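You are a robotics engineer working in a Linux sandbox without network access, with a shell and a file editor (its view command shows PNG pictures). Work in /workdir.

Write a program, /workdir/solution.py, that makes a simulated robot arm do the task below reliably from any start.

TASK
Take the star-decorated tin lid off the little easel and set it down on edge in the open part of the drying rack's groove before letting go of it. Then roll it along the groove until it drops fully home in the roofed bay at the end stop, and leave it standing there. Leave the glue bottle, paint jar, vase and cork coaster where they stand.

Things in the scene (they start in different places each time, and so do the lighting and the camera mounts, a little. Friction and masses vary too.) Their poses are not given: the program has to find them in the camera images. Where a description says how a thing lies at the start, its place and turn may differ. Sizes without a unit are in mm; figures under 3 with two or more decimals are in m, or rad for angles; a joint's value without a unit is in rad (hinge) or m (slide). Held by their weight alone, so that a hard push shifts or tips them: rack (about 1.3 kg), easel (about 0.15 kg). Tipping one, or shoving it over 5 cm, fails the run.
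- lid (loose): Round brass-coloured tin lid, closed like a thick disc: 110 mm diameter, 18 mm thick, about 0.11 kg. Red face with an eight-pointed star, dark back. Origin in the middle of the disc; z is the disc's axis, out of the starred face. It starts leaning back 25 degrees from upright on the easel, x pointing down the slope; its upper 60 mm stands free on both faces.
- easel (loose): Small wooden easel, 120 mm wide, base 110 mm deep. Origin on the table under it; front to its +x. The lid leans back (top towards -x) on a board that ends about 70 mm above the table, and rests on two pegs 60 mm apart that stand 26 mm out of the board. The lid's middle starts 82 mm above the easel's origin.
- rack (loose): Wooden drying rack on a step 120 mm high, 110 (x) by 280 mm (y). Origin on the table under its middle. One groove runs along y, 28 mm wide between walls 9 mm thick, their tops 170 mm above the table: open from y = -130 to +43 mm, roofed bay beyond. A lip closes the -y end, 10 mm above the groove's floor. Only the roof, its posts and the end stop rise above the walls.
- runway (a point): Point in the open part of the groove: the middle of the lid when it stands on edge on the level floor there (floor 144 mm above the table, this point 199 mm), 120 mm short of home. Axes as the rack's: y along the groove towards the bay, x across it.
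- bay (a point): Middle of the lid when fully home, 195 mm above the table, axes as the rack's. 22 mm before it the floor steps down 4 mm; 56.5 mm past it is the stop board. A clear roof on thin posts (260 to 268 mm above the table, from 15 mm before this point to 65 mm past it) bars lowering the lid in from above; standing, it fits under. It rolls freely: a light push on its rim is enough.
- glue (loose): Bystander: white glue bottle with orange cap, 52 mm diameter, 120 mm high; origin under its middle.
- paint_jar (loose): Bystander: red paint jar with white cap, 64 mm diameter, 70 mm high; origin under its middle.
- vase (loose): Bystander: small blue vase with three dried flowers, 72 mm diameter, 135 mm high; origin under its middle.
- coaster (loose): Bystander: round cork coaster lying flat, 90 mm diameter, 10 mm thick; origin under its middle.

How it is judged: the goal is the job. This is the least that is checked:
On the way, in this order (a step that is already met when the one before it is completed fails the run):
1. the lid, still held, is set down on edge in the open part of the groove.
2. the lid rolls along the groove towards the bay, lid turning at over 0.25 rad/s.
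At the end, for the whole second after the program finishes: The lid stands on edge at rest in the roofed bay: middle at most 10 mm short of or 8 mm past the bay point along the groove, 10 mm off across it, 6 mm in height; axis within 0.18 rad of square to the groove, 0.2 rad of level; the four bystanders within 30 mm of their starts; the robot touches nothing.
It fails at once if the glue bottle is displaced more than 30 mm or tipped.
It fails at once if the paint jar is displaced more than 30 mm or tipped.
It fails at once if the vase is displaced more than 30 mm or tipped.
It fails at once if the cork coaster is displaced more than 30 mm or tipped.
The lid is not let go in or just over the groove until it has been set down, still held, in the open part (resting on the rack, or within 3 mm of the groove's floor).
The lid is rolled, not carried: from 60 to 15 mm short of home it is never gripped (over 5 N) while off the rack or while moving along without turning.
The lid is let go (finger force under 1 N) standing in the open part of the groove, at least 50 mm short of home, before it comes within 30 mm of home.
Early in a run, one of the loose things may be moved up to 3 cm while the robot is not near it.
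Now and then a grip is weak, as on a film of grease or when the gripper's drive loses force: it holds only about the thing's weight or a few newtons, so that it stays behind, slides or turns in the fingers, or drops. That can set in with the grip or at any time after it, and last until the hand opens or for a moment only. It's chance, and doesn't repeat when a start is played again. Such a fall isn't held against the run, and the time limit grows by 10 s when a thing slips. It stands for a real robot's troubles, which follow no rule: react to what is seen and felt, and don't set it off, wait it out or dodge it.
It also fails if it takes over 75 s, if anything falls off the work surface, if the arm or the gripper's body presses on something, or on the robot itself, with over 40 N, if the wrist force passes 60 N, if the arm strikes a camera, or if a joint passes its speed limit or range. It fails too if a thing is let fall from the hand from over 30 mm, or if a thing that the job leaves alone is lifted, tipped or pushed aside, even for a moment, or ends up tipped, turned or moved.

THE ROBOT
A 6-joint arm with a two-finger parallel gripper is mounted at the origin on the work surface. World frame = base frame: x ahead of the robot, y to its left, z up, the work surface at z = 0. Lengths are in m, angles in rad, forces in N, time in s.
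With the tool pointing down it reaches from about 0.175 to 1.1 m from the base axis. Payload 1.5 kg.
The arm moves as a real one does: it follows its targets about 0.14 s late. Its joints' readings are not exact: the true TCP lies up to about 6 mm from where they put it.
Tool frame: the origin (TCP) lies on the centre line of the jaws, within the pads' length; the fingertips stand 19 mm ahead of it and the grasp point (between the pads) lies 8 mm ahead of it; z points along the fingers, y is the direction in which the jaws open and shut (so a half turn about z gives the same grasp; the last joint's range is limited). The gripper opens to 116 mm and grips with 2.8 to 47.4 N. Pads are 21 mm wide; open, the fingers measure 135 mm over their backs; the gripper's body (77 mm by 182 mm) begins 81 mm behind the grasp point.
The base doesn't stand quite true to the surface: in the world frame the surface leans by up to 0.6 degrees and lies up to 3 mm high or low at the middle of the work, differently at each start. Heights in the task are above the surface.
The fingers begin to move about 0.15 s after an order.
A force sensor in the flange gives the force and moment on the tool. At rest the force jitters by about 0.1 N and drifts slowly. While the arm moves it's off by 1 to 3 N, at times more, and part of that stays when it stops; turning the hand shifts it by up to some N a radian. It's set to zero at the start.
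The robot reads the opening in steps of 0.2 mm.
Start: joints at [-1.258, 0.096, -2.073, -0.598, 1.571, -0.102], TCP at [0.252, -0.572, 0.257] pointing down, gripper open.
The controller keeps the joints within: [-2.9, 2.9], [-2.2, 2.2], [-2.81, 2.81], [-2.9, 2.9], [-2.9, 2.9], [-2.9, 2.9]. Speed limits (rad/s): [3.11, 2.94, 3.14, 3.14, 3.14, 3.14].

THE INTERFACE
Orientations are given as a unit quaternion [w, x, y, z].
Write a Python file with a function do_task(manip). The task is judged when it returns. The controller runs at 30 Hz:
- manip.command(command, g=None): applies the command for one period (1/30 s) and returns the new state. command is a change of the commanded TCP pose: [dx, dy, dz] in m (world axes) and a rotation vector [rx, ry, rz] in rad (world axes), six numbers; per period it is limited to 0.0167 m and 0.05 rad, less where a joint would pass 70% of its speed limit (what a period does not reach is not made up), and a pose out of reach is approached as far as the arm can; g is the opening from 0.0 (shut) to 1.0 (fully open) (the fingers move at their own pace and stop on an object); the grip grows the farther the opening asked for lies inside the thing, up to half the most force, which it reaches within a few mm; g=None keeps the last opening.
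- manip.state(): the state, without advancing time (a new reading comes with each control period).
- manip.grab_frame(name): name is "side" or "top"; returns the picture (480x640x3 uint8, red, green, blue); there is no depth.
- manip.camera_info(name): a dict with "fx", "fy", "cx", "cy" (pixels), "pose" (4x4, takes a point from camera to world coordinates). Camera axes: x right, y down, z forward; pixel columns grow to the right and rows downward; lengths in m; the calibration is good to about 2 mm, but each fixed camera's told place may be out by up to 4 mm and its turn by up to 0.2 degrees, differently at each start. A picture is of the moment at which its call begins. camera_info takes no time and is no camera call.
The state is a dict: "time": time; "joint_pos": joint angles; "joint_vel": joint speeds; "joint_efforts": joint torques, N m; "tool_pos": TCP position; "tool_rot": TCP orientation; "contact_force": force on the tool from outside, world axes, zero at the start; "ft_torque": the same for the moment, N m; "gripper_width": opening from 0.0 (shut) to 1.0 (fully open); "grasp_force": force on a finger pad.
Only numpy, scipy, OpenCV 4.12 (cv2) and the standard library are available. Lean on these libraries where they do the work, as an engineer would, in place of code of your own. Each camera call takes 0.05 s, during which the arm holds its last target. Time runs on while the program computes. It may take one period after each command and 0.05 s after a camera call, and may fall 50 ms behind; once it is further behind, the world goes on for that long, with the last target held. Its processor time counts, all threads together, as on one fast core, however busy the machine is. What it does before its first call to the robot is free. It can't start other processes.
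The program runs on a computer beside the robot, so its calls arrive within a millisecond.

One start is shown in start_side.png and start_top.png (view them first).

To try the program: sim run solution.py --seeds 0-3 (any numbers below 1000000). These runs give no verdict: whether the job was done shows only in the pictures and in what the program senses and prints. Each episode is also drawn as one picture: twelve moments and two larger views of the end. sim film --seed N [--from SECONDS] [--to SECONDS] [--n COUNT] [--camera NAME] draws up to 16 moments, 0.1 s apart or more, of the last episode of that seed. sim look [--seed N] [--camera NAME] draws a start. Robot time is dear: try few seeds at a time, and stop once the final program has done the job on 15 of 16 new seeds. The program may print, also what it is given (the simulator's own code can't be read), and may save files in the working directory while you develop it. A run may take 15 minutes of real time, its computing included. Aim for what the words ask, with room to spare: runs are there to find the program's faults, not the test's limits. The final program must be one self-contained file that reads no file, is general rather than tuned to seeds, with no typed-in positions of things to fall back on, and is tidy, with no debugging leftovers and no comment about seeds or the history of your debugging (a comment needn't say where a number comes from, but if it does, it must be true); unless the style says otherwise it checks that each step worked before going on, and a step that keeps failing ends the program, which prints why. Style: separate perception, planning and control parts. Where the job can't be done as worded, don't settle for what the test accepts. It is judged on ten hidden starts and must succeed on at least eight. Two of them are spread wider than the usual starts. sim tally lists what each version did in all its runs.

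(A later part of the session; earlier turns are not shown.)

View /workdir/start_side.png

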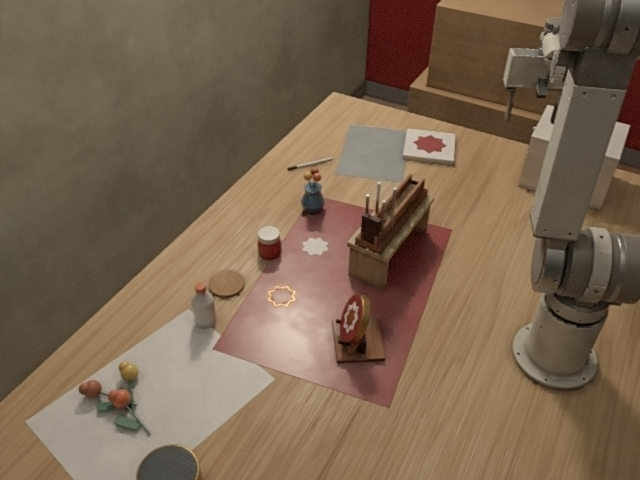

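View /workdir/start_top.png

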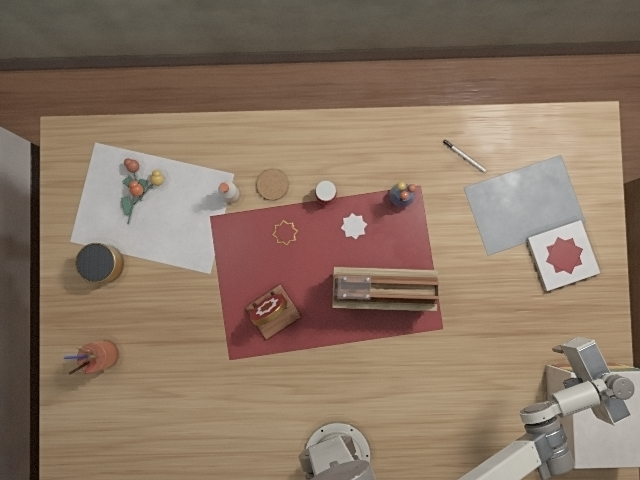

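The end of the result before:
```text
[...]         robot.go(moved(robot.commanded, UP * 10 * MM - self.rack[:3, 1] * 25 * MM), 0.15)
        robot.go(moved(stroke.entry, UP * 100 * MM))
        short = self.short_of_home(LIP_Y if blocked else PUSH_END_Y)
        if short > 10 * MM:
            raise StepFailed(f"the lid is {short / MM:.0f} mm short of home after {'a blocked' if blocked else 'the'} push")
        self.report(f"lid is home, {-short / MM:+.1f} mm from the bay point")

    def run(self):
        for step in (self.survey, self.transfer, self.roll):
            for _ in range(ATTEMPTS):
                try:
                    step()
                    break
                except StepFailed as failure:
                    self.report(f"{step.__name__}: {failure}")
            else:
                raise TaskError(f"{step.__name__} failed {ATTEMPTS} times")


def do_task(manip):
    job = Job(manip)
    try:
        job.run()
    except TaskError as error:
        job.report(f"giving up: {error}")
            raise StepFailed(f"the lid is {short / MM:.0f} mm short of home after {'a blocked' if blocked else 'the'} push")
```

```bash
cd /workdir && wc -l solution.py && sed -n 1,430p solution.py
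```

```bash
cd /workdir && sed -n 431,830p solution.py
```

```bash
cd /workdir && sed -n 831,1300p solution.py
```

```text
1233 solution.py
"""Stand the tin lid in the drying rack's groove and roll it home.

Perception fits wire-frame models to the edges in the two camera pictures. The hand is fitted in
the same pictures, which cancels the errors of the camera mounts and of the joint readings.
Planning turns the poses found into reachable, collision-free hand paths, and control follows them
while it watches the grip and the wrist force. Poses are 4x4 matrices; lengths are in metres.
"""
import copy
import itertools
from typing import NamedTuple

import cv2
import numpy as np
from scipy.spatial.transform import Rotation

cv2.setNumThreads(1)

# ======================================================================================
# Geometry
# ======================================================================================

MM = 1e-3
UP = np.array([0.0, 0.0, 1.0])
LID_RADIUS, LID_THICKNESS = 55 * MM, 18 * MM
LID_LEAN = np.radians(25)
WALL_TOP_Z, GROOVE_DEPTH = 170 * MM, 26 * MM
ROLLING_Z, BAY_Z = 199 * MM, 195 * MM                                    # of the lid's middle
LIP_Y, RUNWAY_Y, STEP_Y, BAY_Y = -98 * MM, -55 * MM, 43 * MM, 65 * MM    # of the lid's middle
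MAX_OPENING, PAD_WIDTH = 116 * MM, 21 * MM
GRASP_AHEAD, TIP_AHEAD = 8 * MM, 19 * MM
SHOULDER_ASIDE, SHOULDER_Z = 0.0639, 0.287
UPPER_ARM, FOREARM, WRIST_LINK, TOOL_LENGTH = 0.4728, 0.4937, 0.1685, 0.2223


class TaskError(Exception):
    """The job cannot go on."""


class StepFailed(TaskError):
    """A step did not work, but may be tried again."""


def pose(position=(0, 0, 0), turn=(0, 0, 0)):
    """Pose from a position and a rotation vector."""
    matrix = np.eye(4)
    matrix[:3, :3] = cv2.Rodrigues(np.array(turn, float))[0]
    matrix[:3, 3] = position
    return matrix


def frame(position, y_axis, z_axis):
    """Pose from a position and two perpendicular unit axes."""
    matrix = np.eye(4)
    matrix[:3] = np.column_stack([np.cross(y_axis, z_axis), y_axis, z_axis, position])
    return matrix


def moved(matrix, shift):
    """The pose shifted along the world axes."""
    result = matrix.copy()
    result[:3, 3] += shift
    return result


def apply(matrix, points):
    return np.asarray(points) @ matrix[:3, :3].T + matrix[:3, 3]


def local(matrix, points):
    return (np.asarray(points) - matrix[:3, 3]) @ matrix[:3, :3]


def unit(vector):
    return vector / np.linalg.norm(vector, axis=-1, keepdims=True)


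def difference(start, end):
    """World shift and rotation vector that take one pose to another."""
    turn = Rotation.from_matrix(end[:3, :3] @ start[:3, :3].T).as_rotvec()
    return np.r_[end[:3, 3] - start[:3, 3], turn]


def advanced(start, change):
    """The pose after a world shift and rotation vector."""
    result = pose(turn=change[3:]) @ start
    result[:3, 3] = start[:3, 3] + change[:3]
    return result


def span(reach, step):
    return np.arange(-round(reach / step), round(reach / step) + 1) * step


def grid(*axes):
    return np.stack(np.meshgrid(*axes, indexing="ij"), -1).reshape(-1, len(axes))


def placed(parts, at):
    """(solid, pose) parts given in a frame, expressed in the world."""
    return [(solid, at @ inner) for solid, inner in parts]


class Boxes:
    """A solid of axis-aligned boxes, each given as (x0, x1, y0, y1, z0, z1) in mm.

    The edges of `drawn` boxes are looked for in pictures, `opaque` boxes only hide things, and
    `clear` boxes only stand in the way.
    """

    def __init__(self, drawn=(), opaque=(), clear=(), spacing=7 * MM):
        limits = np.array([*drawn, *opaque, *clear], float).reshape(-1, 3, 2) * MM
        self.low, self.high = limits[..., 0], limits[..., 1]
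        self.hiding = len(drawn) + len(opaque)
        self.bulk = np.vstack([grid(*(np.linspace(a, b, int((b - a) / (25 * MM)) + 2) for a, b in box))
                               for box in limits])
        points, tangents = [np.empty((0, 3))], [np.empty((0, 3))]
        for box, axis in itertools.product(limits[:len(drawn)], range(3)):
            count = int(np.ptp(box[axis]) / spacing)
            if count >= 2:
                spans = list(box)
                spans[axis] = box[axis, 0] + np.ptp(box[axis]) * (np.arange(count) + 0.5) / count
                points.append(grid(*spans))
                tangents.append(np.tile(np.eye(3)[axis], (4 * count, 1)))
        self.points, self.tangents = np.vstack(points), np.vstack(tangents)

    def edges(self, _eye):
        """Points on the edges and the edges' directions (all in the solid's frame)."""
        return self.points, self.tangents

    def hides(self, points, eye):
        """Which of the points the solid hides from the eye."""
        points = np.ascontiguousarray(points.T)
        inverse = 1 / (eye[:, None] - points + 1e-12)
        first = (self.low[:self.hiding, :, None] + 0.2 * MM - points) * inverse
        second = (self.high[:self.hiding, :, None] - 0.2 * MM - points) * inverse
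        enter, leave = np.minimum(first, second).max(1), np.maximum(first, second).min(1)
        return (leave > np.maximum(enter, 0)).any(0)

    def distance(self, points):
        points = np.ascontiguousarray(points.T)
        gaps = np.maximum(self.low[..., None] - points, points - self.high[..., None])
        return np.linalg.norm(np.maximum(gaps, 0), axis=1).min(0)


class Disc:
    """A cylinder about z, centred on its origin, with the same methods as Boxes."""

    def __init__(self, radius, thickness, count=64):
        self.radius, self.half = radius, thickness / 2
        angle, height = grid(np.arange(count) * 2 * np.pi / count, [-self.half, self.half]).T
        self.points = np.column_stack([radius * np.cos(angle), radius * np.sin(angle), height])
        self.tangents = np.column_stack([-np.sin(angle), np.cos(angle), 0 * angle])
        self.bulk = self.points

    def edges(self, eye):
        aside = self.radius * unit(np.cross(UP, eye + 1e-9))
        contour = [side * aside + UP * height for side in (-1, 1) for height in span(0.7 * self.half, 2.5 * MM)]
        return np.vstack([self.points, contour]), np.vstack([self.tangents, [UP] * len(contour)])

    def hides(self, points, eye):
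        ray = eye - points + 1e-12
        faces = (np.array([[-1], [1]]) * (self.half - 0.2 * MM) - points[:, 2]) / ray[:, 2]
        a = (ray[:, :2] ** 2).sum(1)
        b = (ray[:, :2] * points[:, :2]).sum(1)
        c = (points[:, :2] ** 2).sum(1) - (self.radius - 0.2 * MM) ** 2
        root = np.sqrt(np.maximum(b * b - a * c, 0))
        enter = np.maximum(faces.min(0), (-b - root) / a)
        leave = np.minimum(faces.max(0), (-b + root) / a)
        return leave > np.maximum(enter, 0)

    def distance(self, points):
        radial = np.linalg.norm(points[:, :2], axis=1) - self.radius
        return np.hypot(np.maximum(radial, 0), np.maximum(np.abs(points[:, 2]) - self.half, 0))


HERE = np.eye(4)
LID = Disc(LID_RADIUS - 1 * MM, LID_THICKNESS)    # the edge that shows lies just inside the rim
RACK = Boxes(
    drawn=[(-55, 55, -140, 140, 106, 120),                                   # step
           (-50, 50, -133, -116, 0, 106), (-50, 50, 116, 133, 0, 106),       # legs
           (-35, 35, -135, 135, 120, 139),                                   # plinth
           (-23, -14, -135, 121, 139, 170), (14, 23, -135, 121, 139, 170),   # walls
           (-23, 23, 121, 132, 139, 222)],                                   # stop board
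    opaque=[(-14, 14, -135, 43, 139, 144)],                                  # floor
    clear=[(-28, 28, 50, 130, 170, 268)])                                    # roof and posts
RACK_SKETCH = Boxes(drawn=[(-55, 55, -140, 140, 119, 120), (-35, 35, -135, 135, 138, 139)])
EASEL = Boxes(drawn=[(-68, 42, -60, 60, 0, 10)],                             # base, from the lid
              opaque=[(-12, 2, -50, 50, 10, 55)], clear=[(-30, 36, -55, 55, 10, 45)])
LID_ON_EASEL = pose((0, 0, 82 * MM), (0, np.pi / 2 - LID_LEAN, 0))
RACK_PARTS, LID_PARTS, EASEL_PARTS = [(RACK, HERE)], [(LID, HERE)], [(EASEL, HERE)]
DISPLAY_PARTS = [(EASEL, HERE), (LID, LID_ON_EASEL)]


def round_parts(*sections):
    """An upright round thing made of (radius, bottom, top) sections in mm."""
    return [(Disc(radius * MM, (top - bottom) * MM, 32), pose(UP * (bottom + top) / 2 * MM))
            for radius, bottom, top in sections]


GLUE = round_parts((26, 5, 75), (14, 102, 120))
PAINT_JAR = round_parts((32, 0, 56), (30, 56, 70))
COASTER = round_parts((45, 0, 10))
VASE_WITH_MARGIN = round_parts((50, 0, 135))
ROBOT_BASE = round_parts((85, 0, 360))

HAND_BODY = Boxes(drawn=[(-21.5, 21.5, -91, 91, -178, -90)],
                  opaque=[(-59, -21, -15, 15, -112, -73), (-28, 28, -28, 28, -270, -180)],
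                  clear=[(-15, 15, -70, 70, -90, -73)])
FINGER = Boxes(drawn=[(-10, 10, -4, 4, -73, 19)])
FOREARM_LINK = Boxes(opaque=[(-40, 40, -100, -20, 0, 450), (-48, 48, -125, -15, 445, 540)])
WRIST = Boxes(opaque=[(-42, 42, -18, 18, -42, 42), (-30, 30, -30, 30, 42, 195)])


def hand_parts(opening):
    aside = opening / 2 + 6 * MM
    return [(HAND_BODY, HERE), (FINGER, pose((0, aside, 0))), (FINGER, pose((0, -aside, 0)))]


def lid_in_groove(rack, along):
    """Pose of the lid standing in the groove at a given y of the rack."""
    height = np.interp(along, [STEP_Y, BAY_Y], [ROLLING_Z, BAY_Z])
    return rack @ pose((0, along, height), (0, np.pi / 2, 0))


TOOL_ON_FLANGE = frame((0, 0, 0), (0, -1, 0), (1, 0, 0))


def link_frames(q):
    """Frames of the forearm, the wrist link and the tool at the given joint angles."""
    shoulder = pose(turn=UP * q[0]) @ pose((0, SHOULDER_ASIDE, SHOULDER_Z), (0, q[1], 0))
    elbow = shoulder @ pose((0, 0, UPPER_ARM), (0, -q[2], 0))
    wrist = elbow @ pose((0, 0, FOREARM), (0, q[3], 0))
    flange = wrist @ pose((0, 0, WRIST_LINK), UP * (q[4] - np.pi / 2)) @ pose((TOOL_LENGTH, 0, 0), (q[5], 0, 0))
    return elbow, wrist, flange @ TOOL_ON_FLANGE


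def arm_parts(q):
    return list(zip((FOREARM_LINK, WRIST), link_frames(q)))


def joints_for(tool):
    """Elbow-up joint angles for a tool pose; NaN if it is out of reach."""
    with np.errstate(invalid="ignore"):
        x, y, z = tool[:3, 3] - TOOL_LENGTH * tool[:3, 2]
        base = np.arctan2(y, x) - np.arcsin(SHOULDER_ASIDE / np.hypot(x, y))
        outward, sideways = np.array([[np.cos(base), np.sin(base), 0], [-np.sin(base), np.cos(base), 0]])
        pitch = np.arctan2(-tool[2, 2], tool[:3, 2] @ outward)
        out = outward[:2] @ (x, y) - WRIST_LINK * np.sin(pitch)
        up = z - SHOULDER_Z - WRIST_LINK * np.cos(pitch)
        bend = np.arccos((out ** 2 + up ** 2 - UPPER_ARM ** 2 - FOREARM ** 2) / (2 * UPPER_ARM * FOREARM))
        lean = np.arctan2(out, up) - np.arctan2(FOREARM * np.sin(bend), UPPER_ARM + FOREARM * np.cos(bend))
        link = outward * np.sin(pitch) + UP * np.cos(pitch)
        return np.array([base, lean, -bend, pitch - lean - bend, np.arccos(-tool[:3, 2] @ sideways),
                         np.arctan2(-link @ tool[:3, 1], link @ tool[:3, 0])])


# ======================================================================================
# Perception
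# ======================================================================================

ORIENTATIONS = 12
ON_TABLE = np.array([0.01, 0.01, 0.001, 0.003, 0.003, 0.1])
ON_LEVEL_TABLE = ON_TABLE * [1, 1, 0, 1, 1, 1]
RACK_MATCH, EASEL_MATCH, HAND_MATCH, LID_MATCH, BYSTANDER_MATCH = 0.38, 0.33, 0.3, 0.25, 0.15
LEAST_BRASS = 0.035
GROOVE_PLACES = np.linspace(LIP_Y, BAY_Y, 42)


class View:
    """One camera's picture with its edge maps. `shift` corrects the calibration, in pixels."""

    def __init__(self, picture, info):
        self.picture = picture
        self.pose = np.array(info["pose"])
        self.focal = np.array([info["fx"], info["fy"]])
        self.centre = np.array([info["cx"], info["cy"]])
        self.shift = np.zeros(2)
        grey = cv2.cvtColor(picture, cv2.COLOR_RGB2GRAY)[..., None]
        colour = cv2.GaussianBlur(grey + 2.5 * (picture - grey), (0, 0), 0.5)
        light = cv2.GaussianBlur(grey, (0, 0), 3)[..., None] + 12
        gx, gy = (cv2.Scharr(colour, -1, *order, scale=1 / 32) / light for order in ((1, 0), (0, 1)))
        self.tensor = np.dstack([np.einsum("ijk,ijk->ij", a, b) for a, b in ((gx, gx), (gx, gy), (gy, gy))])
        self.oriented = self._oriented_edges()

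    def _oriented_edges(self):
        """Per edge orientation, a map of how much each pixel stands out as such an edge."""
        xx, xy, yy = cv2.split(self.tensor)
        energy = xx + yy + 1e-9
        strength = np.sqrt(energy) / (np.sqrt(energy) + 0.06)
        cosine, sine = (xx - yy) / energy, 2 * xy / energy
        maps = []
        for angle in np.arange(ORIENTATIONS) * 2 * np.pi / ORIENTATIONS:
            aligned = np.maximum(cv2.addWeighted(cosine, np.cos(angle), sine, np.sin(angle), 0), 0)
            raw = aligned * aligned * strength
            maps.append(cv2.GaussianBlur(raw, (0, 0), 0.7) - 0.5 * cv2.blur(raw, (9, 9)))
        return maps

    def new_since(self, earlier):
        """This view with only the edges where it differs from every one of the earlier views."""
        change = np.min([np.abs(cv2.blur(self.picture - view.picture, (3, 3))).max(2) for view in earlier], axis=0)
        view = copy.copy(self)
        view.tensor = self.tensor * cv2.dilate((change > 14).astype(np.float32), np.ones((5, 5)))[..., None]
        view.oriented = view._oriented_edges()
        return view

    def project(self, points):
        seen = local(self.pose, points)
        return seen[..., :2] / seen[..., 2:] * self.focal + self.centre + self.shift

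    def on_plane(self, pixels, height):
        """The points at a given height that show at the pixels."""
        flat = (np.asarray(pixels) - self.centre - self.shift) / self.focal
        rays = np.concatenate([flat, np.ones_like(flat[..., :1])], -1) @ self.pose[:3, :3].T
        return self.pose[:3, 3] + rays * (height - self.pose[2, 3]) / rays[..., 2:]

    def colours(self, points):
        last = np.array(self.picture.shape[1::-1]) - 1
        columns, rows = np.clip(np.rint(self.project(points)), 0, last).astype(int).T
        return self.picture[rows, columns]

    def outline(self, parts, others=()):
        """Visible edge samples of the parts: their points, pixels and normals in the picture."""
        eye = self.pose[:3, 3]
        edges = [(*solid.edges(local(at, eye)), at) for solid, at in parts]
        points = np.vstack([apply(at, points) for points, _, at in edges])
        tangents = np.vstack([tangents @ at[:3, :3].T for _, tangents, at in edges])
        for solid, at in (*parts, *others):
            shown = ~solid.hides(local(at, points), local(at, eye))
            points, tangents = points[shown], tangents[shown]
        return self.in_picture(points, tangents)

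    def in_picture(self, points, tangents):
        pixels = self.project(points)
        along = self.project(points + tangents * MM) - pixels
        size = np.array(self.picture.shape[1::-1])
        keep = ((pixels > 2) & (pixels < size - 3)).all(1) & (np.linalg.norm(along, axis=1) > 0.1)
        return points[keep], pixels[keep], unit(along[keep])[:, ::-1] * [1, -1]

    def match_map(self, pixels, normals, reach):
        """Summed edge match of an outline for each pixel shift up to `reach`."""
        total = np.zeros((2 * reach + 1, 2 * reach + 1), np.float32)
        bins = np.rint(np.arctan2(normals[:, 1], normals[:, 0]) / np.pi * ORIENTATIONS).astype(int)
        for (u, v), which in zip(np.rint(pixels).astype(int).tolist(), (bins % ORIENTATIONS).tolist()):
            patch = self.oriented[which][max(v - reach, 0):v + reach + 1, max(u - reach, 0):u + reach + 1]
            top, left = max(reach - v, 0), max(reach - u, 0)
            total[top:top + patch.shape[0], left:left + patch.shape[1]] += patch
        return total

    def edges_across(self, pixels, normals, reach=4.0, step=0.5):
        """Offsets and weights of the picture's edges along each sample's normal."""
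        offsets = np.arange(-reach, reach + step, step)
        probes = (pixels[:, None] + normals[:, None] * offsets[:, None]).astype(np.float32)
        xx, xy, yy = cv2.split(cv2.remap(self.tensor, probes, None, cv2.INTER_CUBIC))
        nx, ny = normals[:, :1], normals[:, 1:]
        across = np.sqrt(np.maximum(xx * nx * nx + 2 * xy * nx * ny + yy * ny * ny, 1e-12))
        aligned = np.clip(across ** 2 / np.maximum(xx + yy, 1e-9), 0, 1)[:, 1:-1] ** 4
        before, here, after = across[:, :-2], across[:, 1:-1], across[:, 2:]
        peak = (here > before) & (here >= after)
        fine = np.where(peak, (after - before) / np.maximum(2 * (2 * here - before - after), 1e-9), 0)
        return offsets[1:-1] + step * fine, peak * aligned * here ** 2 / (here ** 2 + 0.03 ** 2)


def same_scene(first, second):
    change = cv2.absdiff(cv2.blur(first, (5, 5)), cv2.blur(second, (5, 5)))
    return np.count_nonzero(change.max(2) > 18) < 60


def refine(views, parts, start, spread, others=(), shift_spread=0.0):
    """Pull a model onto the nearest edges; returns its pose and the share of its outline matched.

    `spread` is how far the pose may be expected to change along and about its own axes.
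    With a `shift_spread` the last view's calibration shift is fitted as well.
    """
    scale = np.r_[spread, shift_spread, shift_spread]
    at, total = start, np.zeros(8)
    for widths in ((1.6, 1.3, 1.0), (1.0, 0.8, 0.7), (0.6, 0.6, 0.6)):
        samples = []
        for view in views:
            points, pixels, normals = view.outline(placed(parts, at), others)
            if len(points):
                axes = at[:3, :3].T[:, None]
                motions = np.vstack([axes + 0 * points, np.cross(axes, points - at[:3, 3])])
                slopes = ((view.project(points + 1e-5 * motions) - pixels) * normals).sum(-1).T / 1e-5
                rows = np.hstack([slopes, normals * (view is views[-1])]) * scale
                samples.append((rows, *view.edges_across(pixels, normals)))
        if not samples:
            return at, 0.0
        rows, offsets, weights = map(np.vstack, zip(*samples))
        step = np.zeros(8)
        for width in np.repeat(widths, 2):
            near = weights * np.exp(-0.5 * ((offsets - (rows @ step)[:, None]) / width) ** 2)
            share = near / (near.sum(1, keepdims=True) + 0.25)
            step = np.linalg.solve(rows.T @ (rows * share.sum(1)[:, None]) + np.eye(8),
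                                   rows.T @ (share * offsets).sum(1) - total)
        total += step
        change = step * scale
        at = at @ pose(change[:3], change[3:6])
        views[-1].shift = views[-1].shift + change[6:]
    return at, near.max(1).sum() / (len(near) + 20)


def slide(views, parts, start, shifts, others=()):
    """The best of the given world shifts of a model, and its match."""
    total, count = np.zeros(len(shifts)), 20
    for view in views:
        _, pixels, normals = view.outline(placed(parts, start), others)
        moves = view.project(start[:3, 3] + shifts) - view.project(start[:3, 3])
        reach = int(np.abs(moves).max()) + 2
        probes = (moves + reach).astype(np.float32)[None]
        total += cv2.remap(view.match_map(pixels, normals, reach), probes, None, cv2.INTER_LINEAR)[0]
        count += len(pixels)
    return moved(start, shifts[total.argmax()]), total.max() / count


def best(fits):
    return max(fits, key=lambda fit: fit[1])


def scan_table(top, parts, attitudes, height, keep, allowed=None):
    """Likely poses of a thing anywhere in front of the robot, judged from the top view.

    `attitudes` are its possible poses over the origin and `height` is that of its main edges.
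    `allowed` tells for points at that height whether the thing's middle may be there.
    """
    found, reach = [], 80
    lattice = grid(span(reach, 1), span(reach, 1))[:, ::-1]
    for middle in grid([0.35, 0.7], [-0.4, 0.0, 0.4], [height]):
        spots = top.on_plane(top.project(middle) + lattice, height)
        free = True if allowed is None else allowed(spots)
        for attitude in attitudes if np.any(free) else ():
```

```text
            at = moved(attitude, middle * [1, 1, 0])
            _, pixels, normals = top.outline(placed(parts, at))
            match = top.match_map(pixels[::2], normals[::2], reach).ravel() * free / len(pixels)
            found.append((match.max(), moved(at, spots[match.argmax()] - middle)))
    chosen = []
    for _, at in sorted(found, key=lambda item: -item[0]):
        changes = (np.abs(difference(at, other)) for other in chosen)
        if len(chosen) < keep and all(gap[:3].max() > 0.02 or gap[3:].max() > 0.2 for gap in changes):
            chosen.append(at)
    return chosen


def vacant(spots, taken, margin):
    """Which spots on the table lie further than a margin from the outline of every part."""
    free = np.ones(len(spots), bool)
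    for solid, at in taken:
        centre, size, angle = cv2.minAreaRect(apply(at, solid.bulk)[:, :2].astype(np.float32))
        inside = local(pose((*centre, 0), UP * np.radians(angle)), spots)[:, :2]
        free &= (np.abs(inside) > np.array(size) / 2 + margin).any(1)
    return free


def turned(angles):
    return [pose(turn=UP * angle) for angle in angles]


def slide_standing(views, parts, guess, reach, turns, others=()):
    """The best pose on the table within a given reach and given turns of a guess."""
    shifts = grid(span(reach, 1.5 * MM), span(reach, 1.5 * MM), span(4 * MM * (len(views) - 1), 2 * MM))
    return best(slide(views, parts, guess @ turn, shifts, others) for turn in turned(turns))[0]


def table_shift(views):
    """The side view's shift that lays the top view's edges, taken to be on the table, over its own."""
    top, side = views
    rows, columns = np.nonzero(cv2.Canny(top.picture.astype(np.uint8), 50, 100))
    xx, xy, yy = top.tensor[rows, columns].T
    angle = np.arctan2(2 * xy, xx - yy) / 2
    pixels = np.column_stack([columns, rows])
    points = top.on_plane(pixels, 0)
    tangents = unit(top.on_plane(pixels + np.column_stack([-np.sin(angle), np.cos(angle)]), 0) - points)
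    near = (np.abs(points[:, :2] - [0.55, 0]) < [0.35, 0.5]).all(1)
    _, pixels, normals = side.in_picture(points[near], tangents[near])
    reach = 11
    return side.shift + cv2.minMaxLoc(side.match_map(pixels, normals, reach))[3] - reach


def fit_rack(views, guess, rough_shift):
    """Fit the rack to the top view, and trim the side view's shift to agree with it."""
    top, side = views
    at = slide_standing([top], RACK_PARTS, guess, 20 * MM, span(0.06, 0.03))
    at, _ = refine([top], RACK_PARTS, at, ON_LEVEL_TABLE)
    side.shift = rough_shift
    _, pixels, normals = side.outline(placed(RACK_PARTS, at))
    reach = 2
    side.shift = rough_shift + cv2.minMaxLoc(side.match_map(pixels, normals, reach))[3] - reach
    return (*refine(views, RACK_PARTS, at, ON_LEVEL_TABLE, shift_spread=1), side.shift)


def roof_end_first(top, rack):
    """The rack's pose turned so that +y points to its grey, roofed end."""
    def greyness(at):
        patch = grid(span(12 * MM, 4 * MM), np.linspace(65, 115, 10) * MM, [268 * MM])
        red, _, blue = top.colours(apply(at, patch)).mean(0)
        return blue / (red + 1)
    return max(rack, rack @ pose(turn=UP * np.pi), key=greyness)


def find_rack(views):
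    """The rack's pose, its match and the side view's shift."""
    guesses = scan_table(views[0], [(RACK_SKETCH, HERE)], turned(span(np.pi / 2, 0.06)), 0.13, 3)
    rough_shift = table_shift(views)
    return best(fit_rack(views, roof_end_first(views[0], at), rough_shift) for at in guesses)


def track_standing(views, parts, last, others):
    """Find again a thing on the table that may have been moved a little."""
    at = slide_standing(views, parts, last, 39 * MM, span(0.12, 0.04), others)
    return refine(views, parts, at, ON_TABLE, others, shift_spread=0.1)


def find_standing(views, parts, turns, height, allowed, others):
    """The pose and match of a thing that stands anywhere on the table."""
    guesses = scan_table(views[0], parts, turned(turns), height, 6, allowed)
    nearby = span(0.06, 0.06) if len(turns) > 1 else [0]
    return best([(HERE, 0.0)] + [
        refine(views, parts, slide_standing(views, parts, at, 15 * MM, nearby, others), ON_TABLE, others)
        for at in guesses])


def find_easel(views, rack):
    """The easel with the lid on it."""
    taken = placed(RACK_PARTS, rack)
    return find_standing(views, DISPLAY_PARTS, span(np.pi, 0.12), 0.05,
                         lambda spots: vacant(spots, taken, 20 * MM), taken)


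def find_bystanders(views, known):
    """The vase, paint jar, coaster and glue bottle, as obstacles, away from the known parts."""
    top = views[0]
    across, along = np.arange(0.2, 0.95, 0.004), span(0.45, 0.004)
    table = grid(across, along, [0.04])
    red, _, blue = np.array([view.colours(table) for view in views]).T
    blueness = np.clip((blue - red) / (blue + 1), 0, 0.25).sum(1) * vacant(table, known, 0)
    blueness = blueness.reshape(len(across), -1)
    blueness = cv2.GaussianBlur(blueness, (0, 0), 5) - cv2.GaussianBlur(blueness, (0, 0), 10)
    found = placed(VASE_WITH_MARGIN, pose(table[blueness.argmax()] * [1, 1, 0]))

    def anywhere(spots):
        return (np.abs(spots[:, 1]) < along.max()) & vacant(spots, known, 15 * MM) & vacant(spots, found, 0)

    def under_orange_cap(spots):
        red, green, blue = top.colours(spots).T
        return anywhere(spots) & (red > 1.3 * green) & (green > 1.1 * blue)

    for parts, height, allowed in ((PAINT_JAR, 0.07, anywhere), (COASTER, 0.01, anywhere),
                                   (GLUE, 0.12, under_orange_cap)):
        at, match = find_standing(views, parts, [0], height, allowed, known)
        if match > BYSTANDER_MATCH:
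            found += placed(parts, at)
    return found


def find_hand(views, tool, opening, others):
    """Where the pictures show the hand that the joint readings put at `tool`."""
    parts = hand_parts(opening)
    at, _ = slide(views, parts, tool, grid(*[span(19.5 * MM, 1.5 * MM)] * 3), others)
    return refine(views, parts, at, [0.01] * 3 + [0.001] * 3, others)


def find_held_lid(views, tool, held, others):
    """The lid in the tool frame. It can have slid along the pads and turned about the jaws' axis."""
    by_faces = abs(held[1, 2]) > 0.5
    reach, turns, spread = ((48 * MM, [0], [0.005, 0.005, 0, 0, 0, 0]) if by_faces else
                            (18 * MM, span(0.9, 0.1), [0.003, 0.005, 0.005, 0.05, 0, 0]))
    shifts = grid(span(reach, 1.5 * MM), [0], span(reach, 1.5 * MM)) @ tool[:3, :3].T
    at, _ = best(slide(views, LID_PARTS, tool @ held @ pose(turn=(turn, 0, 0)), shifts, others) for turn in turns)
    at, match = refine(views, LID_PARTS, at, spread, others)
    return np.linalg.inv(tool) @ at, match


def groove_tint(top, rack):
    """How yellow the top view is where the lid's rim would show, for each place in the groove."""
    across, ahead = grid(span(4 * MM, 2 * MM), span(54 * MM, 2 * MM)).T
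    rim = np.column_stack([across, ahead, ROLLING_Z + np.sqrt(LID_RADIUS ** 2 - ahead ** 2)])
    _, green, blue = np.array([top.colours(apply(rack, rim + [0, along, 0])) for along in GROOVE_PLACES]).T
    return ((green - blue) / (green + 10)).mean(0)


def find_lid_in_groove(views, rack, empty_tint, others, beyond=LIP_Y):
    """The lid in the groove, past y = `beyond`: found by its brass rim, then fitted to its edges."""
    possible = GROOVE_PLACES >= min(beyond, BAY_Y - 3 * MM)
    brass = (groove_tint(views[0], rack) - empty_tint) * possible
    if brass.max() < LEAST_BRASS:
        return HERE, 0.0
    others = [*others, *placed(RACK_PARTS, rack)]
    shifts = grid(span(4 * MM, 1 * MM), [0], [0]) @ rack[:3, :3].T
    near = possible & (np.abs(GROOVE_PLACES - GROOVE_PLACES[brass.argmax()]) < 24 * MM)
    rough = [slide(views, LID_PARTS, lid_in_groove(rack, along), shifts, others)[0] for along in GROOVE_PLACES[near]]
    return best(refine(views, LID_PARTS, at, [0.0003, 0.0005, 0.003, 0.03, 0.03, 0], others) for at in rough)


def lies_flat(lid):
    return abs(lid[2, 2]) > np.cos(0.2) and lid[2, 3] < 22 * MM


def track_loose_lid(views, last, others):
    """Fit the lid again, in any attitude, close to where it was last seen."""
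    if lies_flat(last):
        flat = pose((*last[:2, 3], LID_THICKNESS / 2))
        at = slide_standing(views, LID_PARTS, flat, 9 * MM, [0], others)
        return refine(views, LID_PARTS, at, [0.005, 0.005, 0.001, 0, 0, 0], others, shift_spread=0.1)
    return refine(views, LID_PARTS, last, [0.002, 0.002, 0.002, 0.03, 0.03, 0], others)


def resting_height(tilt):
    return LID_RADIUS * np.sin(tilt) + LID_THICKNESS / 2 * np.cos(tilt)


def find_fallen_lid(views, earlier_looks, others):
    """The lid in any attitude, on the table or on the rack, among the edges that are new."""
    views = [view.new_since(earlier) for view, earlier in zip(views, zip(*earlier_looks))]
    top = views[0]
    flat = [pose(UP * resting_height(0))]
    leaning = [pose(UP * resting_height(tilt), UP * turn) @ pose(turn=(0, tilt, 0))
               for tilt in np.radians([15, 30, 45, 60, 75, 90])
               for turn in np.linspace(0, 2 * np.pi, int(22 * np.sin(tilt)), endpoint=False)]
    guesses = []
    for attitudes, keep, level in ((flat, 2, 0), (leaning, 6, 0), (flat + leaning, 2, WALL_TOP_Z)):
        raised = [moved(at, UP * level) for at in attitudes]
        guesses += scan_table(top, LID_PARTS, raised, raised[-1][2, 3], keep)
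    fits = [(pose(UP), 0.0)]
    for at in guesses:
        axes = np.array([[1, 0, 0], [0, 1, 0], unit(top.pose[:3, 3] - at[:3, 3])])
        shifts = grid(span(8 * MM, 2 * MM), span(8 * MM, 2 * MM), np.arange(-10, 60, 2) * MM) @ axes
        at, _ = best(slide(views, LID_PARTS, at @ pose(turn=turn), shifts, others)
                     for turn in grid(span(0.1, 0.1), span(0.1, 0.1), [0]))
        at, match = refine(views, LID_PARTS, at, [0.005, 0.005, 0.005, 0.1, 0.1, 0], others)
        if at[2, 3] > resting_height(np.arccos(min(abs(at[2, 2]), 1))) - 10 * MM:
            fits.append((at, match))
    at, match = best(fits)
    return (track_loose_lid(views, at, others)[0] if lies_flat(at) else at), match


# ======================================================================================
# Planning
# ======================================================================================

JOINT_RANGE = np.array([2.8, 2.1, 2.74, 2.8, 2.8, 2.8])
FINGER_ROOM = 32 * MM
PUSH_OPENING = 2 * MM
PUSH_TIP_Z = WALL_TOP_Z + 9 * MM
PUSH_TILTS = np.radians([22, 14, 6])
PUSH_END_Y = BAY_Y - 9 * MM


class Move(NamedTuple):
    """A hand pose at which work is done, with the pose to come from and the fingers' opening."""
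    goal: np.ndarray
    entry: np.ndarray
    opening: float
    cost: float = 0.0


def reachable(q):
    return bool(np.all(np.abs(q) < JOINT_RANGE))


def straight(start, end):
    """Poses along the straight line between two poses."""
    change = difference(start, end)
    count = int(max(np.linalg.norm(change[:3]) / 0.02, np.linalg.norm(change[3:]) / 0.08)) + 2
    return [advanced(start, change * share) for share in np.linspace(0, 1, count)]


def swing(start, end):
    """Poses along the straight line in joint space between two poses."""
    first, last = joints_for(start), joints_for(end)
    return [link_frames(q)[2] for q in np.linspace(first, last, int(np.abs(last - first).max() / 0.06) + 3)]


def clearance(path, carried, obstacles, table_z=0.0):
    """Least distance of the hand's parts and the arm from the obstacles; -1 if out of reach."""
    points = []
    for tool in path:
        q = joints_for(tool)
        if not reachable(q):
            return -1.0
        points += [apply(at, solid.bulk) for solid, at in placed(carried, tool) + arm_parts(q)]
    points = np.vstack(points)
    points = points[points[:, 2] < 0.33]
    gaps = [points[:, 2] - table_z, *(solid.distance(local(at, points)) for solid, at in obstacles)]
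    return min(gap.min(initial=0.06) for gap in gaps)


def bowed(path, bow):
    """The path bent away from the robot's base by `bow` in its middle."""
    return [moved(at, unit(at[:3, 3] * [1, 1, 0]) * bow * np.sin(angle))
            for at, angle in zip(path, np.linspace(0, np.pi, len(path)))]


def plan_transit(start, goal, carried, obstacles, margin):
    """Paths from one pose to another that keep low, going around obstacles rather than over them."""
    at_ends = min(0.8 * clearance([start, goal], carried, obstacles), 0.02)
    for wanted, height in itertools.product((margin, at_ends), (0, 0.26, 0.3, 0.34, 0.38, 0.42, 0.48)):
        lifted, above = (moved(at, UP * max(height - at[2, 3], 0)) for at in (start, goal))
        if at_ends < 0 or clearance([lifted, above], carried, obstacles) < wanted:
            continue
        rise, direct, sink = straight(start, lifted), swing(lifted, above), straight(above, goal)
        if clearance(rise + sink, carried, obstacles) >= at_ends:
            for across in (bowed(direct, bow) for bow in (0, -0.08, 0.08, -0.14, 0.14)):
                if clearance(across, carried, obstacles) >= wanted:
                    return rise, across, sink
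    raise StepFailed("found no free way for the hand")


def face_grasps(lid):
    """Grasps by the two faces, as deep as the free upper part of a standing lid allows."""
    axis = lid[:3, 2]
    upward = unit(UP - axis * axis[2])
    for roll, side in itertools.product(span(np.radians(50), np.radians(10)), (1, -1)):
        outward = upward * np.cos(roll) + np.cross(axis, upward) * np.sin(roll)
        tip_radius = (8 * MM + PAD_WIDTH / 2 * abs(np.sin(roll))) / np.cos(roll)
        grasp = frame(lid[:3, 3] + outward * (tip_radius + TIP_AHEAD), side * axis, -outward)
        yield Move(grasp, moved(grasp, upward * 70 * MM), LID_THICKNESS + FINGER_ROOM, abs(roll))


def rim_grasps(lid):
    """Grasps across the rim of a lying lid, slanted so that the hand can stand it on edge."""
    normal = lid[:3, 2] * np.sign(lid[2, 2])
    for turn, slant, side in itertools.product(np.radians(np.arange(0, 360, 15)), np.radians([45, 33]), (1, -1)):
        ahead = lid[:3, 0] * np.cos(turn) + lid[:3, 1] * np.sin(turn)
        pointing = ahead * np.sin(slant) - normal * np.cos(slant)
        lower_side = -ahead * np.cos(slant) - normal * np.sin(slant)
        pad_corner = lid[:3, 3] - normal * (LID_THICKNESS / 2 - 3 * MM)
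        grasp = frame(pad_corner - lower_side * PAD_WIDTH / 2 - pointing * TIP_AHEAD,
                      side * np.cross(normal, ahead), pointing)
        yield Move(grasp, moved(grasp, normal * 40 * MM), MAX_OPENING, 1.5 - slant)


def joint_price(move, joints=None):
    """A cost for coming near the joints' limits, and for the turning needed to get there."""
    q = np.array([joints_for(move.goal), joints_for(move.entry)])
    if not reachable(q):
        return np.inf
    cramped = np.maximum(np.abs(q).max(0) - (JOINT_RANGE - 0.12), 0).sum()
    return 8 * cramped + (0 if joints is None else 0.1 * np.abs(q[1] - joints).max())


def choose_move(moves, obstacles, joints):
    """The move with most room around the hand and in the joints, and least turning."""
    priced = [(move.cost + joint_price(move, joints), move) for move in moves]
    lowest, chosen = np.inf, None
    for price, move in sorted(priced, key=lambda item: item[0]):
        if price >= lowest:
            break
        body, *fingers = hand_parts(move.opening)
        path = straight(move.entry, move.goal)
        body_room = clearance(path, [body], obstacles)
        finger_room = clearance(path, fingers, obstacles, -10 * MM)    # the fingers feel for the table
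        price += 40 * max(0.025 - body_room, 0) + 40 * max(0.012 - finger_room, 0)
        if body_room > 8 * MM and finger_room > 1 * MM and price < lowest:
            lowest, chosen = price, move
    if chosen is None:
        raise StepFailed("found no pose in which the hand has room")
    return chosen


def lid_in_hand(position, axis):
    """The lid's pose in the tool frame, with y in its plane towards the fingertips."""
    return frame(position, unit(UP - axis * axis[2]), axis)


def set_downs(rack, held, opening):
    """The two moves that stand the lid, which is at `held` in the tool frame, on the runway."""
    runway = lid_in_groove(rack, RUNWAY_Y)[:3, 3]
    goals = [frame(runway, -rack[:3, 2], side * rack[:3, 0]) @ np.linalg.inv(held) for side in (1, -1)]
    return [Move(goal, moved(goal, UP * 80 * MM), opening) for goal in goals]


def plan_grasp(lid, rack, obstacles, joints):
    """The best grasp from which the lid can also be stood in the groove."""
    def with_set_down_price(grasp):
        held = lid_in_hand(local(grasp.goal, lid[:3, 3]), lid[:3, 2] @ grasp.goal[:3, :3])
        return grasp._replace(cost=grasp.cost + min(map(joint_price, set_downs(rack, held, grasp.opening))))

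    flatness = abs(lid[2, 2])
    grasps = [*(face_grasps(lid) if flatness < 0.85 else ()), *(rim_grasps(lid) if flatness > 0.6 else ())]
    return choose_move(map(with_set_down_price, grasps), obstacles, joints)


def plan_set_down(rack, held, opening, obstacles, joints):
    return choose_move(set_downs(rack, held, opening), obstacles, joints)


def showing_pose(tool, held, eye):
    """The hand pose turned about the vertical just enough for the eye to see a face of the lid."""
    lid = tool @ held
    sight = unit(eye - lid[:3, 3])
    for turn in sorted(span(1.0, 0.05), key=abs):
        shown = advanced(lid, np.r_[0, 0, 0, UP * turn])
        result = shown @ np.linalg.inv(held)
        if abs(shown[:3, 2] @ sight) > 0.36 and reachable(joints_for(result)):
            return result
    return tool


def pushing_pose(rack, along, side, tilt):
    """Hand pose whose leading fingertip corner touches the rim of a lid at y = `along`.

    The touch is below the lid's middle, where the rim's rubbing on the finger brakes it least.
    """
    ahead = rack[:3, 1] * np.cos(tilt) + rack[:3, 2] * np.sin(tilt)
    pointing = rack[:3, 1] * np.sin(tilt) - rack[:3, 2] * np.cos(tilt)
    height = PUSH_TIP_Z + PAD_WIDTH * np.sin(tilt)
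    corner = apply(rack, (0, along - np.sqrt(LID_RADIUS ** 2 - (ROLLING_Z - height) ** 2), height))
    return frame(corner - ahead * PAD_WIDTH / 2 - pointing * TIP_AHEAD, side * rack[:3, 0], pointing)


def plan_push(rack, obstacles, joints):
    """The stroke from behind the groove's lip until the lid is well past the step."""
    strokes = [Move(pushing_pose(rack, PUSH_END_Y, side, tilt), pushing_pose(rack, LIP_Y - 10 * MM, side, tilt),
                    PUSH_OPENING, 3 * (PUSH_TILTS[0] - tilt)) for side in (1, -1) for tilt in PUSH_TILTS]
    return choose_move(strokes, obstacles, joints)


# ======================================================================================
# Control
# ======================================================================================

RATE = 30
CAMERAS = ("top", "side")
TURN_SPEED, JOINT_SPEED = 1.3, 1.6
BUMP_FORCE, FIRM_GRIP = 14.0, 15.0
ATTEMPTS = 5


class Robot:
    """The arm, hand and cameras. Poses are in the frame that the pictures define."""
```

```text
    def __init__(self, manip):
        self.manip = manip
        self.state = manip.state()
        self.offset = np.zeros(3)    # where the pictures show the hand, less where the joints put it
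        self.commanded = self.tool
        self.forces = [self.state["contact_force"]] * 3

    @property
    def tool(self):
        turn = Rotation.from_quat(self.state["tool_rot"], scalar_first=True).as_rotvec()
        return pose(self.state["tool_pos"] + self.offset, turn)

    @property
    def joints(self):
        return np.array(self.state["joint_pos"])

    @property
    def opening(self):
        return self.state["gripper_width"] * MAX_OPENING

    @property
    def force(self):
        return np.mean(self.forces, axis=0)

    def grip_is_weak(self):
        return self.state["grasp_force"] < FIRM_GRIP

    def parts(self):
        return arm_parts(self.joints) + placed(hand_parts(self.opening), self.tool)

    def correct(self, seen):
        """Take note of where the hand really is."""
        shift = seen[:3, 3] - self.tool[:3, 3]
        self.offset = self.offset + shift
        self.commanded = moved(self.commanded, shift)

    def look(self):
        """The top and the side view, taken again if something moved in between."""
        for _ in range(8):
            shots = [[self.manip.grab_frame(name) for name in CAMERAS] for _ in range(2)]
            if all(same_scene(*pair) for pair in zip(*shots)):
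                break
        self.state = self.manip.state()
        return [View(np.mean(pair, axis=0, dtype=np.float32), self.manip.camera_info(name))
                for name, pair in zip(CAMERAS, zip(*shots))]

    def tick(self, target=None, opening=None):
        """One control period."""
        target = self.commanded if target is None else target
        change = difference(self.commanded, target)
        change /= max(1, np.linalg.norm(change[:3]) / 0.016, np.linalg.norm(change[3:]) / 0.048)
        self.state = self.manip.command(change, None if opening is None else opening / MAX_OPENING)
        self.commanded = advanced(self.commanded, change)
        self.forces = self.forces[1:] + [self.state["contact_force"]]

    def wait(self, seconds):
        for _ in range(round(seconds * RATE)):
            self.tick()

    def follow(self, path, speed=0.35, stop=None, ramp=0.35):
        """Move along a path. Returns False if `stop()` ended the move early."""
        steps = np.array([difference(a, b) for a, b in zip(path, path[1:])])
        turns = np.abs(np.diff([joints_for(at) for at in path], axis=0)).max(1)
        times = np.nanmax([np.linalg.norm(steps[:, :3], axis=1) / speed, turns / JOINT_SPEED,
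                           np.linalg.norm(steps[:, 3:], axis=1) / TURN_SPEED], axis=0)
        if times.sum() < 1e-3:
            return True
        window = np.hanning(round(ramp * RATE) + 3)
        progress = np.cumsum(np.convolve(np.ones(int(times.sum() * RATE) + 1), window)[1:-1])
        for place in np.interp(progress / progress[-1], np.r_[0, np.cumsum(times)] / times.sum(), range(len(path))):
            index = min(int(place), len(steps) - 1)
            self.tick(advanced(path[index], steps[index] * (place - index)))
            if stop is not None and stop():
                return False
        return True

    def go(self, goal, speed=0.35, stop=None, ramp=0.35):
        return self.follow(straight(self.commanded, goal), speed, stop, ramp)

    def press(self, goal, speed, limit, stop=None):
        """Move straight until a force of `limit` opposes the move. Returns whether one did."""
        direction = unit(goal[:3, 3] - self.commanded[:3, 3])
        rest, sag = self.force, self.commanded[:3, 3] - self.tool[:3, 3]

        def touched():
            extra = self.force - rest
            return -extra @ direction > limit or np.linalg.norm(extra) > BUMP_FORCE

        def ended():
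            return touched() or (stop is not None and stop())

        if self.go(goal, speed, ended, ramp=0.2):
            for _ in range(6):
                self.tick()
                if ended():
                    break
        contact = touched()
        if contact:
            lead = (self.commanded[:3, 3] - self.tool[:3, 3] - sag) @ direction
            self.tick(moved(self.commanded, -direction * lead))
        return contact

    def set_opening(self, opening):
        """Move the fingers and wait until they have stopped."""
        widths = []
        while len(widths) < 9 or (np.ptp(widths[-4:]) > 0.3 * MM and len(widths) < 2 * RATE):
            self.tick(opening=opening)
            widths.append(self.opening)


class Job:
    """The steps of the task, each checked before the next."""

    def __init__(self, manip):
        self.robot = Robot(manip)
        self.park = moved(self.robot.tool, UP * 0.1)
        self.views, self.side_shift = None, np.zeros(2)
        self.earlier_looks, self.empty_tint = [], None
        self.rack = self.easel = None
        self.bystanders = []
        self.lid, self.on_easel = None, False    # the lid's pose while it rests where it was last seen
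        self.held, self.grip_width = None, 0.0   # the lid's pose in the tool frame while it is held
        self.wall_landings = 0

    def report(self, text):
        print(f"{self.robot.state['time']:5.1f} s  {text}")

    def furniture(self):
        return placed(RACK_PARTS, self.rack) + placed(EASEL_PARTS, self.easel)

    def obstacles(self):
        return self.furniture() + self.bystanders + ROBOT_BASE

    def holding(self):
        return self.held is not None and self.robot.opening > self.grip_width - 4 * MM

    def check_hold(self):
        """Watches a carrying move, and ends it if the lid is gone."""
        if not self.holding():
            raise StepFailed("the lid slipped out of the fingers")
        return False

    def seen(self, name, fit, least):
        """The pose of a fit that is good enough."""
        at, match = fit
        if match < least:
            raise StepFailed(f"cannot see the {name} (match {match:.2f})")
        return at

    def look(self):
        self.robot.wait(0.3)
        self.views = self.robot.look()
        self.views[1].shift = self.side_shift

    def track_rack(self, others):
        self.rack = self.seen("rack", track_standing(self.views, RACK_PARTS, self.rack, others), RACK_MATCH)

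    def register_hand(self, others=()):
        robot = self.robot
        others = [*others, *arm_parts(robot.joints), *self.furniture()]
        fit = find_hand(self.views, moved(robot.tool, -robot.offset), robot.opening, others)
        robot.correct(self.seen("hand", fit, HAND_MATCH))

    def travel(self, goal, lid=None):
        """Take the empty hand to a pose, wide of things that may have been moved since they were seen."""
        robot = self.robot
        obstacles = self.obstacles() + ([] if lid is None else placed(LID_PARTS, lid))
        for path in plan_transit(robot.commanded, goal, hand_parts(robot.opening), obstacles, 45 * MM):
            robot.follow(path)

    def carry(self, goal):
        """Take the lid gently to a pose, with room for it to sag in the fingers."""
        robot = self.robot
        sagged = moved(self.held, self.held[:3, 1] * 20 * MM)
        carried = hand_parts(self.grip_width) + [(LID, self.held), (LID, sagged)]
        for path in plan_transit(robot.commanded, goal, carried, self.obstacles(), 25 * MM):
            robot.follow(path, 0.25, self.check_hold, ramp=0.5)

    def survey(self):
        """Find everything while the arm is out of the way."""
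        self.robot.go(self.park)
        self.look()
        *fit, self.side_shift = find_rack(self.views)
        self.rack = self.seen("rack", fit, RACK_MATCH)
        self.views[1].shift = self.side_shift
        self.easel = self.seen("lid on its easel", find_easel(self.views, self.rack), EASEL_MATCH)
        self.lid, self.on_easel = self.easel @ LID_ON_EASEL, True
        self.bystanders = find_bystanders(self.views, self.furniture())
        self.earlier_looks, self.empty_tint = [self.views], groove_tint(self.views[0], self.rack)
        self.report(f"rack at {self.rack[:2, 3].round(3)}, lid at {self.lid[:2, 3].round(3)}")

    def search(self):
        """Clear the view and find the lid after it has got away."""
        robot = self.robot
        self.held = None
        robot.go(moved(robot.commanded, UP * np.clip(0.3 - robot.tool[2, 3], 0, 0.06)), 0.15)
        self.travel(self.park)
        self.look()
        self.track_rack([])
        rack = placed(RACK_PARTS, self.rack)
        easel, match = track_standing(self.views, EASEL_PARTS, self.easel, rack)
        if match > LID_MATCH:
            self.easel = easel
        fit = best([track_loose_lid(self.views, self.easel @ LID_ON_EASEL, self.furniture()),
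                    find_lid_in_groove(self.views, self.rack, self.empty_tint, []),
                    find_fallen_lid(self.views, self.earlier_looks, self.furniture())])
        self.lid, self.on_easel = self.seen("lid", fit, LID_MATCH + 0.05), False
        self.bystanders = find_bystanders(self.views, self.furniture() + placed(LID_PARTS, self.lid))
        self.report(f"lid found at {self.lid[:3, 3].round(3)}, axis {self.lid[:3, 2].round(2)}")

    def line_up(self, lid):
        """Hover over the lid, measure it and the hand together, and return it with the grasp."""
        robot = self.robot
        for _ in range(3):
            grasp = plan_grasp(lid, self.rack, self.obstacles(), robot.joints)
            robot.set_opening(grasp.opening)
            self.travel(moved(grasp.entry, UP * 30 * MM), lid)
            self.look()
            last = lid
            if self.on_easel:
                self.track_rack(robot.parts())
                self.views[1].shift = self.side_shift
                fit = track_standing(self.views, DISPLAY_PARTS, self.easel,
                                     robot.parts() + placed(RACK_PARTS, self.rack))
                self.easel = self.seen("lid on its easel", fit, EASEL_MATCH)
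                lid = self.easel @ LID_ON_EASEL
                self.earlier_looks.append(self.views)
            else:
                lid = self.seen("lid", track_loose_lid(self.views, lid, robot.parts() + self.furniture()), LID_MATCH)
            self.register_hand()
            grasp = plan_grasp(lid, self.rack, self.obstacles(), robot.joints)
            if (np.linalg.norm(lid[:3, 3] - last[:3, 3]) < 10 * MM
                    and np.linalg.norm(difference(robot.tool, grasp.entry)[3:]) < 0.3):
                return lid, grasp
        raise StepFailed("the lid does not keep still")

    def reach_around(self, lid, grasp):
        """Bring the open fingers to either side of the lid."""
        robot = self.robot
        if grasp.opening < MAX_OPENING:
            robot.go(grasp.entry)
            robot.wait(0.15)
            if not robot.press(grasp.goal, 0.06, 5.0):
                return
        else:
            # Across the rim there is little room: feel the way down, and shift if a finger lands on the lid.
            inward = unit(grasp.goal[:3, 3] - grasp.entry[:3, 3])
            for aside in (0, 3 * MM, -3 * MM, 6 * MM, -6 * MM):
                goal = moved(grasp.goal, grasp.goal[:3, 1] * aside)
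                robot.go(moved(goal, -inward * 22 * MM), 0.1)
                robot.wait(0.3)
                touched = robot.press(moved(goal, inward * 10 * MM * lies_flat(lid)), 0.008, 2.0)
                if (goal[:3, 3] - robot.tool[:3, 3]) @ inward < 6 * MM:
                    robot.go(moved(robot.commanded, -inward * 2.5 * MM * touched), 0.02)
                    robot.wait(0.2)
                    return
                robot.go(moved(robot.commanded, -inward * 10 * MM), 0.05)
        robot.go(grasp.entry, 0.1)
        raise StepFailed("the fingers met something on their way around the lid")

    def grip(self, width, opening):
        """Close on the lid, again if the grip is weak. Returns whether it is held firmly."""
        robot = self.robot
        for _ in range(2):
            robot.set_opening(0.0)
            if abs(robot.opening - width) < 3 * MM and not robot.grip_is_weak():
                return True
            self.report(f"poor grip: {robot.opening / MM:.1f} mm, {robot.state['grasp_force']:.1f} N")
            robot.set_opening(opening)
        return False

    def pick(self):
        robot = self.robot
        lid, self.lid = self.lid, None
        along = local(self.rack, lid[:3, 3])
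        if abs(along[0]) < 14 * MM and 0 < along[1] < 0.13 and 0.18 < along[2] < 0.21:
            raise TaskError("the lid fell into the groove and ran under the roof without being set down")
        lid, grasp = self.line_up(lid)
        self.reach_around(lid, grasp)
        self.grip_width = 2 * LID_RADIUS if grasp.opening == MAX_OPENING else LID_THICKNESS
        if not self.grip(self.grip_width, grasp.opening):
            robot.go(grasp.entry, 0.1)
            raise StepFailed("could not grip the lid")
        self.held = lid_in_hand(local(robot.tool, lid[:3, 3]) * [1, 0, 1], lid[:3, 2] @ grasp.goal[:3, :3])
        gripped = robot.commanded
        if not robot.go(grasp.entry, 0.1, robot.grip_is_weak) and self.holding():
            robot.wait(0.2)
            robot.press(moved(gripped, -UP * MM), 0.04, 3.0)
            robot.set_opening(grasp.opening)
            self.held = None
            robot.go(grasp.entry, 0.1)
            raise StepFailed("the grip weakened, so the lid was put back")
        self.check_hold()
        self.report("lid picked up")

    def bring_to_rack(self):
        """Carry the lid over the groove, and measure the rack, the hand and the lid together."""
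        robot = self.robot
        move = plan_set_down(self.rack, self.held, self.grip_width, self.obstacles(), robot.joints)
        self.carry(showing_pose(move.entry, self.held, self.views[1].pose[:3, 3]))
        self.look()
        self.check_hold()
        lid = placed(LID_PARTS, robot.tool @ self.held)
        self.track_rack(robot.parts() + lid)
        self.register_hand(lid)
        self.measure_held_lid()

    def measure_held_lid(self):
        robot = self.robot
        fit = find_held_lid(self.views, robot.tool, self.held, robot.parts() + self.furniture())
        held = self.seen("lid in the hand", fit, LID_MATCH)
        self.held = lid_in_hand(held[:3, 3], held[:3, 2])

    def height_over_floor(self):
        return local(self.rack, apply(self.robot.tool, self.held[:3, 3]))[2] - ROLLING_Z

    def set_down(self):
        """Lower the lid until it is felt to stand on the groove's floor, then let go."""
        robot = self.robot
        opening = min(self.grip_width + FINGER_ROOM, MAX_OPENING)
        move = plan_set_down(self.rack, self.held, opening, self.obstacles(), robot.joints)
        aside = (0, 3 * MM, -3 * MM, 6 * MM, -6 * MM)[self.wall_landings % 5]
        goal = moved(move.goal, self.rack[:3, 0] * aside)
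        robot.follow(swing(robot.commanded, moved(goal, UP * 45 * MM)), 0.12, self.check_hold)
        robot.wait(0.25)
        felt = (robot.press(moved(goal, UP * 8 * MM), 0.02, 3.0, self.check_hold)
                or robot.press(moved(goal, -UP * 12 * MM), 0.009, 2.0, self.check_hold))
        if not felt:    # a weak grip lets the lid slide up between the pads instead
            self.look()
            self.measure_held_lid()
        height = self.height_over_floor()
        if height > 14 * MM:
            self.wall_landings += abs(height - GROOVE_DEPTH) < 8 * MM
            robot.go(moved(robot.commanded, UP * 30 * MM), 0.1)
            raise StepFailed(f"the lid stopped {height / MM:.0f} mm above the groove's floor")
        if robot.grip_is_weak():
            robot.set_opening(opening)
            self.grip(self.grip_width, opening)
        robot.wait(0.25)
        self.check_hold()
        robot.set_opening(opening)
        self.held = None
        robot.go(moved(robot.commanded, UP * 90 * MM), 0.15)
        self.report(f"lid set down, {'felt' if felt else 'seen'} at {height / MM:+.1f} mm from the floor's height")

    def short_of_home(self, beyond=LIP_Y):
        """Look, and return how far the lid standing in the groove is from the bay point."""
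        self.look()
        fit = find_lid_in_groove(self.views, self.rack, self.empty_tint, self.robot.parts(), beyond)
        return BAY_Y - local(self.rack, self.seen("lid in the groove", fit, LID_MATCH)[:3, 3])[1]

    def behind_lid(self):
        """Hover over the start of the pushing stroke, which is returned."""
        robot = self.robot
        stroke = plan_push(self.rack, self.obstacles(), robot.joints)
        self.travel(moved(stroke.entry, UP * 100 * MM), lid_in_groove(self.rack, RUNWAY_Y))
        return stroke

    def transfer(self):
        """Get the lid from wherever it is to stand in the open part of the groove."""
        if not self.holding():
            if self.lid is None:
                self.search()
            self.pick()
        self.bring_to_rack()
        self.set_down()
        self.robot.tick(opening=PUSH_OPENING)
        self.behind_lid()
        self.report(f"lid stands {self.short_of_home() / MM:.0f} mm short of home")

    def roll(self):
        """Roll the lid home with the shut fingers, withdraw, and see that it is there."""
        robot = self.robot
        stroke = self.behind_lid()
        self.register_hand()
        robot.go(moved(stroke.entry, UP * 35 * MM))
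        robot.wait(0.15)
        blocked = robot.press(stroke.entry, 0.05, 5.0) or robot.press(stroke.goal, 0.05, 6.0)
        robot.go(moved(robot.commanded, UP * 10 * MM - self.rack[:3, 1] * 25 * MM), 0.15)
        robot.go(moved(stroke.entry, UP * 100 * MM))
        short = self.short_of_home(LIP_Y if blocked else PUSH_END_Y)
        if short > 10 * MM:
            raise StepFailed(f"the lid is {short / MM:.0f} mm short of home after {'a blocked' if blocked else 'the'} push")
        self.report(f"lid is home, {-short / MM:+.1f} mm from the bay point")

    def run(self):
        for step in (self.survey, self.transfer, self.roll):
            for _ in range(ATTEMPTS):
                try:
                    step()
                    break
                except StepFailed as failure:
                    self.report(f"{step.__name__}: {failure}")
            else:
                raise TaskError(f"{step.__name__} failed {ATTEMPTS} times")


def do_task(manip):
    job = Job(manip)
    try:
        job.run()
    except TaskError as error:
        job.report(f"giving up: {error}")
```

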